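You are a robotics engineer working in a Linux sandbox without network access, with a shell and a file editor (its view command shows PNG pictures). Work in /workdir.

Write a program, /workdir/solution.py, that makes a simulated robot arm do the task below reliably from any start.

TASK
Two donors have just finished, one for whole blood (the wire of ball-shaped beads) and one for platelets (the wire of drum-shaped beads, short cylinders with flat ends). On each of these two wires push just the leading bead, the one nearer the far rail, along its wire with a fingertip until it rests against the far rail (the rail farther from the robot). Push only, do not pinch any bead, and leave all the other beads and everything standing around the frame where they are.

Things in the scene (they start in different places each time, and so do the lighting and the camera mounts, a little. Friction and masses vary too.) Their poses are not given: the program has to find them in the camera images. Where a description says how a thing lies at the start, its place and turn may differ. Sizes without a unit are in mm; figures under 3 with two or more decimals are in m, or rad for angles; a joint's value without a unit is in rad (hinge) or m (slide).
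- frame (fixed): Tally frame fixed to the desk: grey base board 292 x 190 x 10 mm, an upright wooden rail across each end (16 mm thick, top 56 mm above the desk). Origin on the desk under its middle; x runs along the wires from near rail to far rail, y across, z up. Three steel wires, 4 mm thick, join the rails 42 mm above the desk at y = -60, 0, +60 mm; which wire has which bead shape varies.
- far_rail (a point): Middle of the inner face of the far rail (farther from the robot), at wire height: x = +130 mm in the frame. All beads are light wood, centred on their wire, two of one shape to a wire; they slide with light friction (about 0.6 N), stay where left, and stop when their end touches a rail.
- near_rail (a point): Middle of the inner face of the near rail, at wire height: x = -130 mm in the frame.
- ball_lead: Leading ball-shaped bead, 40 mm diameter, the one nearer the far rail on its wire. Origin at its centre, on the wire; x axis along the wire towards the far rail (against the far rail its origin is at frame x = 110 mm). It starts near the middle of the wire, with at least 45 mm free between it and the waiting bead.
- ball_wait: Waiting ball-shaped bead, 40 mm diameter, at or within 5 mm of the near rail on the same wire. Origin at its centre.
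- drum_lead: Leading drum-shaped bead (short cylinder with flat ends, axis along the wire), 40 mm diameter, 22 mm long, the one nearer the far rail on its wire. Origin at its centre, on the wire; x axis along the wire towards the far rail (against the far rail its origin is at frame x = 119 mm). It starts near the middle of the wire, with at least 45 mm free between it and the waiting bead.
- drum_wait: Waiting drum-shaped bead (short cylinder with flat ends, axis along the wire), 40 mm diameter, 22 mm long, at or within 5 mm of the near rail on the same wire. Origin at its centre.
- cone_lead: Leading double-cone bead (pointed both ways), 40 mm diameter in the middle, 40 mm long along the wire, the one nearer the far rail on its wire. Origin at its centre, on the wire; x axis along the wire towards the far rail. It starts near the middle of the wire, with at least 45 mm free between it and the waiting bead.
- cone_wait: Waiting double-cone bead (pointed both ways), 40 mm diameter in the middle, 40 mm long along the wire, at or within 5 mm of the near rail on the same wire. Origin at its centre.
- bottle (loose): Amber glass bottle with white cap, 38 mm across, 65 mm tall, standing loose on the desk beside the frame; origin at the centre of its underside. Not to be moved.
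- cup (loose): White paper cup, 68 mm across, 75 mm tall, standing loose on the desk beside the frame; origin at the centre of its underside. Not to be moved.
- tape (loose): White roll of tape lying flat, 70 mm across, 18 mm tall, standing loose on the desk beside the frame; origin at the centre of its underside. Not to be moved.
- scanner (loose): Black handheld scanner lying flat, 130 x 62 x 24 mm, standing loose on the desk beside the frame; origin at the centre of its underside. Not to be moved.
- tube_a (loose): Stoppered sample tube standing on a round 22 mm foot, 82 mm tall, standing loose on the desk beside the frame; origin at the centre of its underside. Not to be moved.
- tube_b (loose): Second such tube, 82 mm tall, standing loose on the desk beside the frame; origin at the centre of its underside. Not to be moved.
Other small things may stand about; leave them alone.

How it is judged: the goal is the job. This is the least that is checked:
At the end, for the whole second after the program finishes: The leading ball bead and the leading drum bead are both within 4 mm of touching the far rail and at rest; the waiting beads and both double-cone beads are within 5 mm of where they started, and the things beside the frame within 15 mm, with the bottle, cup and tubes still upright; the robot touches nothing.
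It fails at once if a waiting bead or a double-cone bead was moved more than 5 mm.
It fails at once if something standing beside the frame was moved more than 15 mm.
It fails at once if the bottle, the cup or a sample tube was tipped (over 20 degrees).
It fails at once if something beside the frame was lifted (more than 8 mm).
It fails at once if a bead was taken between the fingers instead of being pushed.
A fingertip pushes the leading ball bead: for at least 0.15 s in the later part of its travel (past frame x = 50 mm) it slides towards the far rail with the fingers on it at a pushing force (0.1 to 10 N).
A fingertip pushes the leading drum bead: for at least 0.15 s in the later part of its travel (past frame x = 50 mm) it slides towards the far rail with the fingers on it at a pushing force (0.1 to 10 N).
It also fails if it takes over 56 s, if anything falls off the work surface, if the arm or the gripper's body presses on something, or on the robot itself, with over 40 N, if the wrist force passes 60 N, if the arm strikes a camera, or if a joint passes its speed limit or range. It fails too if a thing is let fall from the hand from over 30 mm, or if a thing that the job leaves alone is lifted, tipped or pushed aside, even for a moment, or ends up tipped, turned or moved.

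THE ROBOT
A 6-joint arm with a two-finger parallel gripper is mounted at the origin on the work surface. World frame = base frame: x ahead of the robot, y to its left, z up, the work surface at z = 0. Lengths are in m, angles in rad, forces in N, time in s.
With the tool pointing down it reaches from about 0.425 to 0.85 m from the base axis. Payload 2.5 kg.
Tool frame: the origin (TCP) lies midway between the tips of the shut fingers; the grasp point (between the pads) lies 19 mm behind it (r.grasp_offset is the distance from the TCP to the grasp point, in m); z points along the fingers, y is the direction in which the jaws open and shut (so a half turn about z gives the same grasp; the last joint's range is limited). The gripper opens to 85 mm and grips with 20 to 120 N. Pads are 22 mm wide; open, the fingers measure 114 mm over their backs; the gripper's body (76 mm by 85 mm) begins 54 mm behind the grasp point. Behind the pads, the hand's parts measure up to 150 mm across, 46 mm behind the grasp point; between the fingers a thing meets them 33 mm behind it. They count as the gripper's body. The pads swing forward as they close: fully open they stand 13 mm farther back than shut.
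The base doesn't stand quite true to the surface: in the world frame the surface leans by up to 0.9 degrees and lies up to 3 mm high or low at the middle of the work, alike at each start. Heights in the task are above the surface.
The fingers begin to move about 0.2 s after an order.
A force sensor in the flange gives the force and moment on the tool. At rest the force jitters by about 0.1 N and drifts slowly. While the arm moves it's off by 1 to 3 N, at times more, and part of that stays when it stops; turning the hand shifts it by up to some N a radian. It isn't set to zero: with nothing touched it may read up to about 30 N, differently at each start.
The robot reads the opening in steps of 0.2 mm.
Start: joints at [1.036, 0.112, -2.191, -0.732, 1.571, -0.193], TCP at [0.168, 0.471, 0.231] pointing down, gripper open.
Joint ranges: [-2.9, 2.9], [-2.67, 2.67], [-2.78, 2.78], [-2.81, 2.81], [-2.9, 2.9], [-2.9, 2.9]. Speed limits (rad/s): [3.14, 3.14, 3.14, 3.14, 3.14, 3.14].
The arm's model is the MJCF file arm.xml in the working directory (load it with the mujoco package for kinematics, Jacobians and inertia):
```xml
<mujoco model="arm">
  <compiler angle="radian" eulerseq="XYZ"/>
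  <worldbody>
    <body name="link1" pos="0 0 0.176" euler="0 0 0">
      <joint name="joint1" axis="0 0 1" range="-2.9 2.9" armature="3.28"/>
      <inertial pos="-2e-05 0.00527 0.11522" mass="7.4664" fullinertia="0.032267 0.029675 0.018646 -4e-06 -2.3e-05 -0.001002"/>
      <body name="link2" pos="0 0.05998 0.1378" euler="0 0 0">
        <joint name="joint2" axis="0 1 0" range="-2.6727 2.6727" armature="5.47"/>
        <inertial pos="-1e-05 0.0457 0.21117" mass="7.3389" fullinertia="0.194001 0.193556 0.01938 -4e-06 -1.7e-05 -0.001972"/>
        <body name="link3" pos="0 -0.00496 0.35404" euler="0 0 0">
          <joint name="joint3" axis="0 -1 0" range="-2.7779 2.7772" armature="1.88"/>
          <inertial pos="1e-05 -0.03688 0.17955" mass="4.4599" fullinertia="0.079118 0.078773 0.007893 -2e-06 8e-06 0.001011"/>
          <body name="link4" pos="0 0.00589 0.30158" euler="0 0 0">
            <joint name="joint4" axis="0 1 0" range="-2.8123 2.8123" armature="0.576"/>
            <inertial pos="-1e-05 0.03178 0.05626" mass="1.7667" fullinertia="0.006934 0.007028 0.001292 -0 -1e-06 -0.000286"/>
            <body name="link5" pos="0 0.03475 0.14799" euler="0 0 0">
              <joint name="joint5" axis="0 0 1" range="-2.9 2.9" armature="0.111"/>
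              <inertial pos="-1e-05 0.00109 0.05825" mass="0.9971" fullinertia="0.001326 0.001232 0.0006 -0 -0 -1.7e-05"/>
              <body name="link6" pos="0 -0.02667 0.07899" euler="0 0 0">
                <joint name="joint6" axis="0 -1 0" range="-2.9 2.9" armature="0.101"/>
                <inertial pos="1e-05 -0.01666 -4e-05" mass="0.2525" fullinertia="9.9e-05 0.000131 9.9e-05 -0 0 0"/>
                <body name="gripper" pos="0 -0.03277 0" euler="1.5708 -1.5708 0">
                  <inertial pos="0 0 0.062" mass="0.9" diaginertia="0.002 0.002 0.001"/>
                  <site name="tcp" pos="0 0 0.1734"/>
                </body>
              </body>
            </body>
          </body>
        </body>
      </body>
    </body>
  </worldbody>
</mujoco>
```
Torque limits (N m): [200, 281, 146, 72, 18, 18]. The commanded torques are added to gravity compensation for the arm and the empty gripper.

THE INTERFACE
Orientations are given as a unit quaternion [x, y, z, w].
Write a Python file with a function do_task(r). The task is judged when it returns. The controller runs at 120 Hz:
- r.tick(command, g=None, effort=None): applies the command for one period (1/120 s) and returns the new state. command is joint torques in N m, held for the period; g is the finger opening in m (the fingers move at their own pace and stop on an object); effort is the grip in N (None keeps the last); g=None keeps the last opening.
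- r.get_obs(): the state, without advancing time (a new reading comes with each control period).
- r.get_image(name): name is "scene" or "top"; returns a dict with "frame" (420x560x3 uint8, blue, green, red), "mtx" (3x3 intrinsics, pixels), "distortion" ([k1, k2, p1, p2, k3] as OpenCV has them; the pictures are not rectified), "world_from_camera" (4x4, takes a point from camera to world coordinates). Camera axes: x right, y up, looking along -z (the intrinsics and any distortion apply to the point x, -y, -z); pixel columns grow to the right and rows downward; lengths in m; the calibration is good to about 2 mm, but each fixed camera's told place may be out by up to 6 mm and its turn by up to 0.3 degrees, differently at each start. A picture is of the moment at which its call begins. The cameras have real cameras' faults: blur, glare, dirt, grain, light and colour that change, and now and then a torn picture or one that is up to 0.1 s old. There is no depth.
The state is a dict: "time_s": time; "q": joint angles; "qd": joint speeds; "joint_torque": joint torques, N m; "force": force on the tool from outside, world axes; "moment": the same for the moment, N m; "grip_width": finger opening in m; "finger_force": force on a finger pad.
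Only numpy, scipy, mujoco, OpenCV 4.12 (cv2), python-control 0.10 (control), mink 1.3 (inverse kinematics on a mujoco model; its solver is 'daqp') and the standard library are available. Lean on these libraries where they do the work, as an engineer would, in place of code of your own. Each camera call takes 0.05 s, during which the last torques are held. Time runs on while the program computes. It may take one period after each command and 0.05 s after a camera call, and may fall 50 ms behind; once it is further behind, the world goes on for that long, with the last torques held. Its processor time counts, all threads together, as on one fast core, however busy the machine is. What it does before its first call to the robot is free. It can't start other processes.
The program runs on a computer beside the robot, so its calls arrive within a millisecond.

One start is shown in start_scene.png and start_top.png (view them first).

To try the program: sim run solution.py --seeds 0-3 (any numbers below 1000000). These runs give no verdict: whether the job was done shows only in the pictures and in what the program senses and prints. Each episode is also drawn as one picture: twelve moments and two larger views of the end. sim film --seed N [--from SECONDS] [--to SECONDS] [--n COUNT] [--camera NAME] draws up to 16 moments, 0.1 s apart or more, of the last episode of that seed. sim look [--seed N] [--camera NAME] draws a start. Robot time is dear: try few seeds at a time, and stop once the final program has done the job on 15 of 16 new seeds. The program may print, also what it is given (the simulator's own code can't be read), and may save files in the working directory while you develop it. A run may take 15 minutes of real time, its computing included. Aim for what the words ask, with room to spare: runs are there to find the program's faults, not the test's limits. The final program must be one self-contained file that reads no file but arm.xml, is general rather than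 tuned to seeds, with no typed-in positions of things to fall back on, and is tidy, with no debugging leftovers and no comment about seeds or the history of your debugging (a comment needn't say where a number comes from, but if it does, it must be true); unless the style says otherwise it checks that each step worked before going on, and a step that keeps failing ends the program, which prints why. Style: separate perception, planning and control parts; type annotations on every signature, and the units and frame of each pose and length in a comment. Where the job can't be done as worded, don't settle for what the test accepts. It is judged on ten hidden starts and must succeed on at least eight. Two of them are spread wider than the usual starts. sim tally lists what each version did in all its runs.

View /workdir/start_scene.png

View /workdir/start_top.png

```bash
cd /workdir; ls -la; cat arm.xml | head -5; sim --help; nproc; python -V
```

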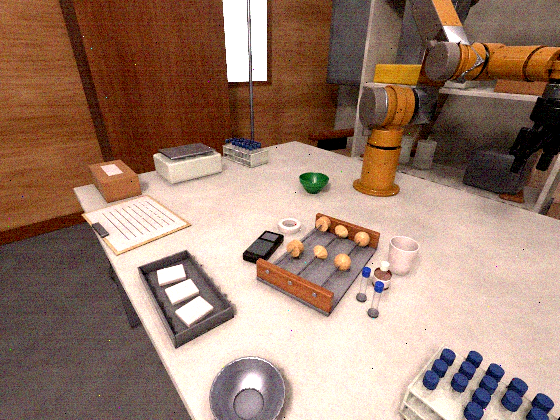

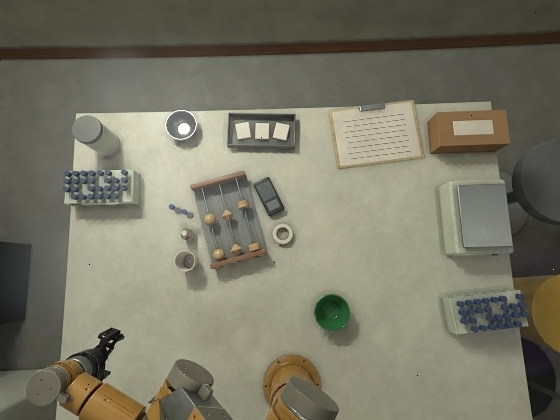

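```text
total 780
drwxr-xr-x  3 agent agent   4096 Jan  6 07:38 .
drwxr-xr-x 23 root  root    4096 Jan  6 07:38 ..
-rw-r--r--  1 agent agent   2103 Jan  1  1970 arm.xml
drwxr-xr-x  2 agent agent   4096 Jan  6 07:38 pics
-rw-r--r--  1 agent agent 515526 Jan  1  1970 start_scene.png
-rw-r--r--  1 agent agent 262697 Jan  1  1970 start_top.png
<mujoco model="arm">
  <compiler angle="radian" eulerseq="XYZ"/>
  <worldbody>
    <body name="link1" pos="0 0 0.176" euler="0 0 0">
      <joint name="joint1" axis="0 0 1" range="-2.9 2.9" armature="3.28"/>
usage: sim [-h] {run,look,film,tally} ...

positional arguments:
  {run,look,film,tally}

options:
  -h, --help            show this help message and exit
4
Python 3.13.15
```

```bash
cd /workdir; for c in run look film tally; do sim $c --help; done; ls pics; sim tally; python -c "
import cv2
for n,b in (('top',(150,150,310,290)),('scene',(230,190,430,330))):
    im=cv2.imread(f'start_{n}.png');print(im.shape)
    cv2.imwrite(f'/tmp/{n}.png',cv2.resize(im[b[1]:b[3],b[0]:b[2]],None,fx=6,fy=6,interpolation=cv2.INTER_CUBIC))
"; pip list 2>/dev/null
```

View /tmp/top.png

View /tmp/scene.png

```text
usage: sim run [-h] [--seeds SEEDS] [--film] program

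positional arguments:
  program

options:
  -h, --help     show this help message and exit
  --seeds SEEDS
  --film
usage: sim look [-h] [--seed SEED] [--camera CAMERA]

options:
  -h, --help       show this help message and exit
  --seed SEED
  --camera CAMERA
usage: sim film [-h] [--seed SEED] [--from START] [--to STOP] [--n N]
                [--camera CAMERA]

options:
  -h, --help       show this help message and exit
  --seed SEED
  --from START
  --to STOP
  --n N
  --camera CAMERA
usage: sim tally [-h] [program]

positional arguments:
  program

options:
  -h, --help  show this help message and exit
no runs yet
(420, 560, 3)
(420, 560, 3)
```

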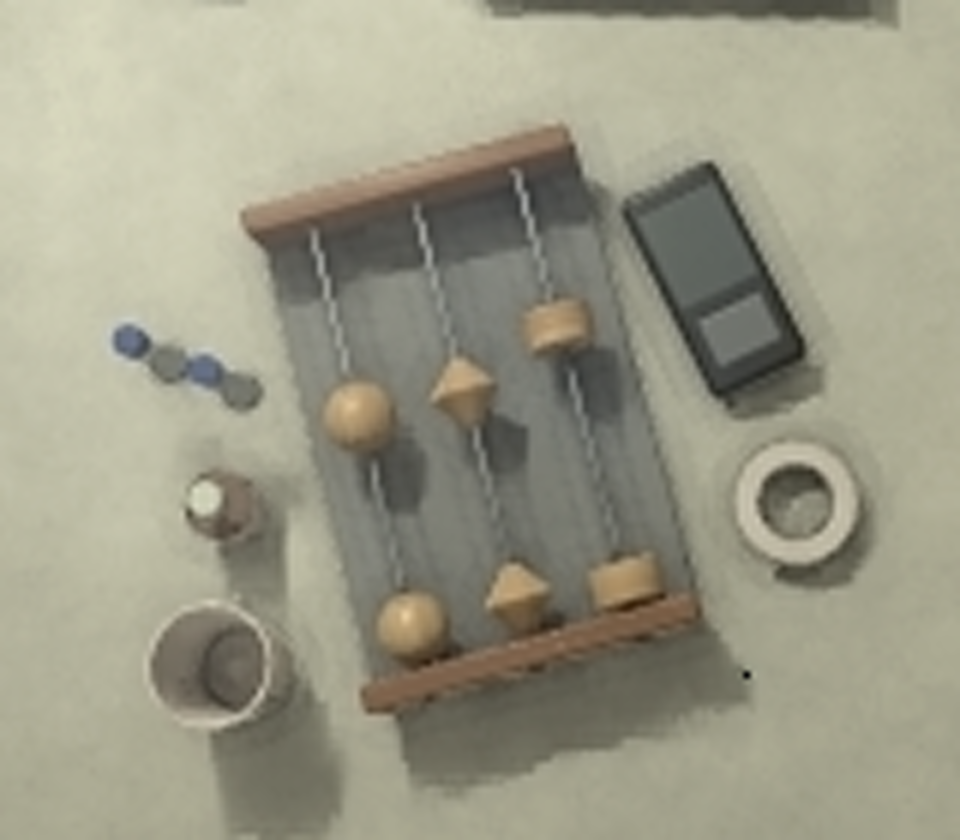

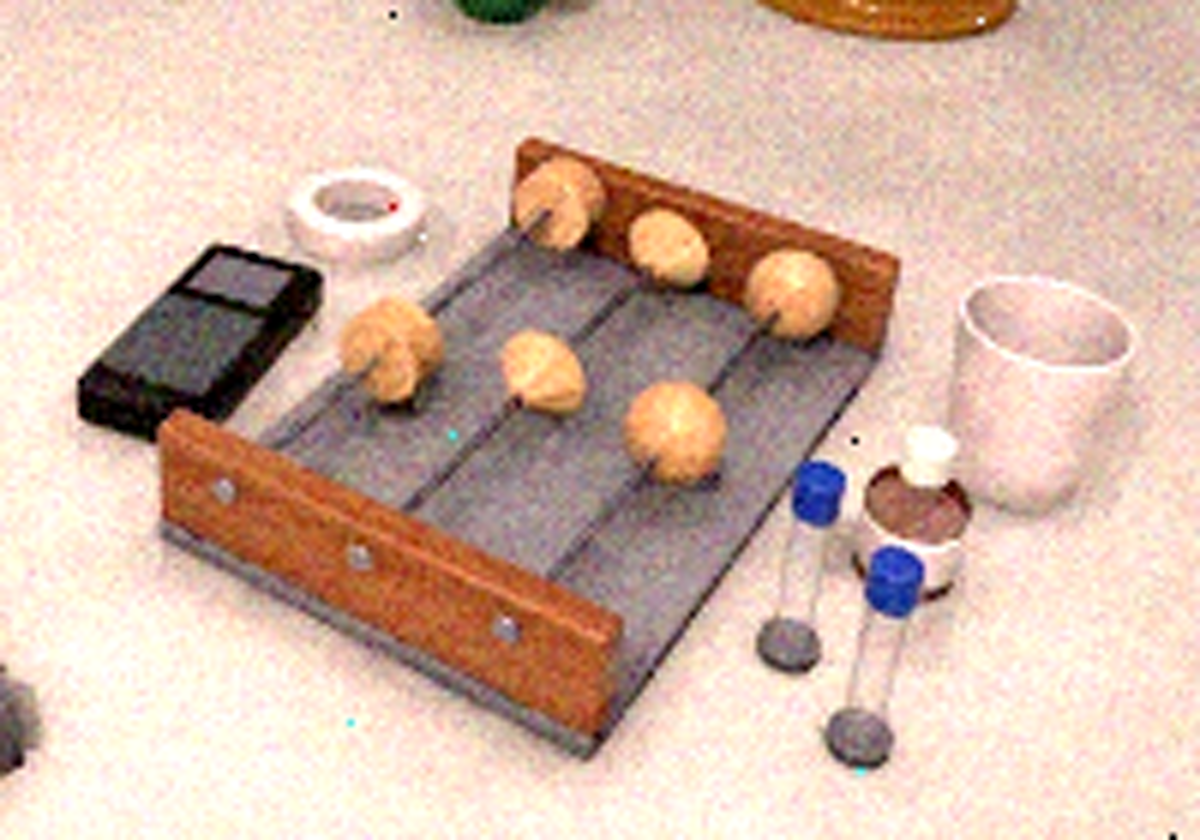

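```bash
cd /workdir; for s in 1 2; do sim look --seed $s; done; sim look --seed 3 --camera top; ls -la pics
```

```text
picture: /workdir/pics/look_1.png
picture: /workdir/pics/look_2.png
picture: /workdir/pics/look_3.png
total 884
drwxr-xr-x 2 agent agent   4096 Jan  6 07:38 .
drwxr-xr-x 3 agent agent   4096 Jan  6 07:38 ..
-rw-r--r-- 1 agent agent 300186 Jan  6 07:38 look_1.png
-rw-r--r-- 1 agent agent 275946 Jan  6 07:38 look_2.png
-rw-r--r-- 1 agent agent 313203 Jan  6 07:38 look_3.png
```

View /workdir/pics/look_1.png

View /workdir/pics/look_3.png

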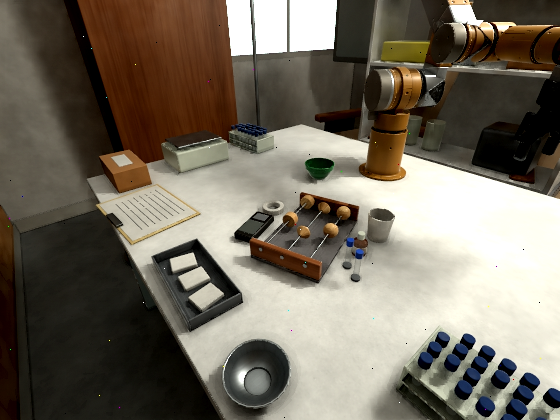

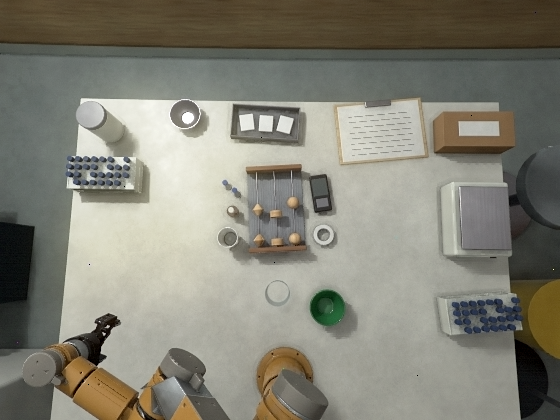

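```bash
cd /workdir; mkdir -p data; cat > capture.py <<'E'
import numpy as np, pickle, glob
def do_task(r):
    o=r.get_obs(); out={'top':[], 'scene':[]}
    for i in range(5):
        for c in out:
            r.tick(np.zeros(6)); out[c].append(r.get_image(c))
    n=len(glob.glob('data/cap_*.pkl'))
    import zlib
    k=zlib.crc32(out['top'][0]['world_from_camera'].tobytes() if hasattr(out['top'][0]['world_from_camera'],'tobytes') else b'')
    pickle.dump(out,open(f'data/cap_{k}.pkl','wb'))
    np.set_printoptions(precision=4,suppress=True)
    print(k, r.get_obs()['q'], r.get_obs()['time_s'], r.grasp_offset)
    if n==0:
        print(o)
        for c in out: print({a:b for a,b in out[c][0].items() if a!='frame'})
E
time sim run capture.py --seeds 0-11; ls data pics
```

```text
seed 0: ran (1.88 s)
  peaks (forces smoothed over 0.04 s; joint_speed as a share of its limit): {'wrist_N': 1.3, 'joint_speed': 0.03}
  printed:
    2407793171 [ 1.0365  0.1163 -2.1984 -0.7269  1.5708 -0.1925] 0.5833 0.0187
seed 1: ran (1.88 s)
  peaks (forces smoothed over 0.04 s; joint_speed as a share of its limit): {'wrist_N': 1.3, 'joint_speed': 0.03}
  printed:
    1195588093 [ 1.0365  0.1163 -2.1984 -0.7269  1.5708 -0.1925] 0.5833 0.0187
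seed 2: ran (1.88 s)
  peaks (forces smoothed over 0.04 s; joint_speed as a share of its limit): {'wrist_N': 1.3, 'joint_speed': 0.03}
  printed:
    162615909 [ 1.0365  0.1163 -2.1984 -0.7269  1.5708 -0.1925] 0.5833 0.0187
seed 3: ran (1.88 s)
  peaks (forces smoothed over 0.04 s; joint_speed as a share of its limit): {'wrist_N': 1.3, 'joint_speed': 0.03}
  printed:
    1299651221 [ 1.0365  0.1163 -2.1984 -0.7269  1.5708 -0.1925] 0.5833 0.0187
    {'time_s': 0.0, 'q': array([ 1.0365,  0.1163, -2.1984, -0.7269,  1.5708, -0.1925]), 'qd': array([-0.0005,  0.0005,  0.0001,  0.0006, -0.0002, -0.0006]), 'joint_torque': array([ -0.1136, -25.1345,  20.3462,  -6.1025,   0.0037,  -0.0021]), 'force': array([3.5066, 0.0838, 0.5186]), 'moment': array([-0.0004, -0.0467, -0.0198]), 'finger_force': 0.0, 'grip_width': 0.085484}
    {'mtx': array([[349.5625,   0.    , 280.9   ],
           [  0.    , 349.5625, 217.375 ],
           [  0.    ,   0.    ,   1.    ]]), 'distortion': array([0.0338, 0.    , 0.    , 0.    , 0.    ]), 'world_from_camera': array([[ 0.0148,  0.9932, -0.1152,  0.3834],
           [-0.9999,  0.0147, -0.0019,  0.0123],
           [-0.0002,  0.1152,  0.9933,  1.2128],
           [ 0.    ,  0.    ,  0.    ,  1.    ]])}
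    {'mtx': array([[288.9833,   0.    , 279.5   ],
           [  0.    , 288.9833, 209.5   ],
           [  0.    ,   0.    ,   1.    ]]), 'distortion': array([-0.0033,  0.0014,  0.    ,  0.    ,  0.    ]), 'world_from_camera': array([[-0.7784, -0.2997,  0.5517,  1.0171],
           [ 0.6278, -0.367 ,  0.6864,  0.5945],
           [-0.0033,  0.8806,  0.4738,  0.4788],
           [ 0.    ,  0.    ,  0.    ,  1.    ]])}
seed 4: ran (1.88 s)
  peaks (forces smoothed over 0.04 s; joint_speed as a share of its limit): {'wrist_N': 1.3, 'joint_speed': 0.03}
  printed:
    617396862 [ 1.0365  0.1163 -2.1984 -0.7269  1.5708 -0.1925] 0.5833 0.0187
seed 5: ran (1.88 s)
  peaks (forces smoothed over 0.04 s; joint_speed as a share of its limit): {'wrist_N': 1.3, 'joint_speed': 0.03}
  printed:
    3122762434 [ 1.0365  0.1163 -2.1984 -0.7269  1.5708 -0.1925] 0.5833 0.0187
seed 6: ran (1.88 s)
  peaks (forces smoothed over 0.04 s; joint_speed as a share of its limit): {'wrist_N': 1.3, 'joint_speed': 0.03}
  printed:
    1638398414 [ 1.0365  0.1163 -2.1984 -0.7269  1.5708 -0.1925] 0.5833 0.0187
seed 7: ran (1.88 s)
  peaks (forces smoothed over 0.04 s; joint_speed as a share of its limit): {'wrist_N': 1.3, 'joint_speed': 0.03}
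  printed:
    120206583 [ 1.0365  0.1163 -2.1984 -0.7269  1.5708 -0.1925] 0.5833 0.0187
seed 8: ran (1.88 s)
  peaks (forces smoothed over 0.04 s; joint_speed as a share of its limit): {'wrist_N': 1.3, 'joint_speed': 0.03}
  printed:
    1367587243 [ 1.0365  0.1163 -2.1984 -0.7269  1.5708 -0.1925] 0.5833 0.0187
seed 9: ran (1.88 s)
  peaks (forces smoothed over 0.04 s; joint_speed as a share of its limit): {'wrist_N': 1.3, 'joint_speed': 0.03}
  printed:
    1698729888 [ 1.0365  0.1163 -2.1984 -0.7269  1.5708 -0.1925] 0.5833 0.0187
seed 10: ran (1.88 s)
  peaks (forces smoothed over 0.04 s; joint_speed as a share of its limit): {'wrist_N': 1.3, 'joint_speed': 0.03}
  printed:
    2378795760 [ 1.0365  0.1163 -2.1984 -0.7269  1.5708 -0.1925] 0.5833 0.0187
seed 11: ran (1.88 s)
  peaks (forces smoothed over 0.04 s; joint_speed as a share of its limit): {'wrist_N': 1.3, 'joint_speed': 0.03}
  printed:
    2977730642 [ 1.0365  0.1163 -2.1984 -0.7269  1.5708 -0.1925] 0.5833 0.0187
seed 0 drawn, picture: /workdir/pics/film_12_0.png
seed 1 drawn, picture: /workdir/pics/film_12_1.png
seed 2 drawn, picture: /workdir/pics/film_12_2.png
seed 3 drawn, picture: /workdir/pics/film_12_3.png
seed 4 drawn, picture: /workdir/pics/film_12_4.png
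seed 5 drawn, picture: /workdir/pics/film_12_5.png
seed 6 drawn, picture: /workdir/pics/film_12_6.png
seed 7 drawn, picture: /workdir/pics/film_12_7.png
seed 8 drawn, picture: /workdir/pics/film_12_8.png
seed 9 drawn, picture: /workdir/pics/film_12_9.png
seed 10 drawn, picture: /workdir/pics/film_12_10.png
seed 11 drawn, picture: /workdir/pics/film_12_11.png
12 run
data:
cap_1195588093.pkl
cap_120206583.pkl
cap_1299651221.pkl
cap_1367587243.pkl
cap_162615909.pkl
cap_1638398414.pkl
cap_1698729888.pkl
cap_2378795760.pkl
cap_2407793171.pkl
cap_2977730642.pkl
cap_3122762434.pkl
cap_617396862.pkl

pics:
film_12_0.png
film_12_1.png
film_12_10.png
film_12_11.png
film_12_2.png
film_12_3.png
film_12_4.png
film_12_5.png
film_12_6.png
film_12_7.png
film_12_8.png
film_12_9.png
look_1.png
look_2.png
look_3.png

real	0m28.168s
user	0m0.018s
sys	0m0.009s
```

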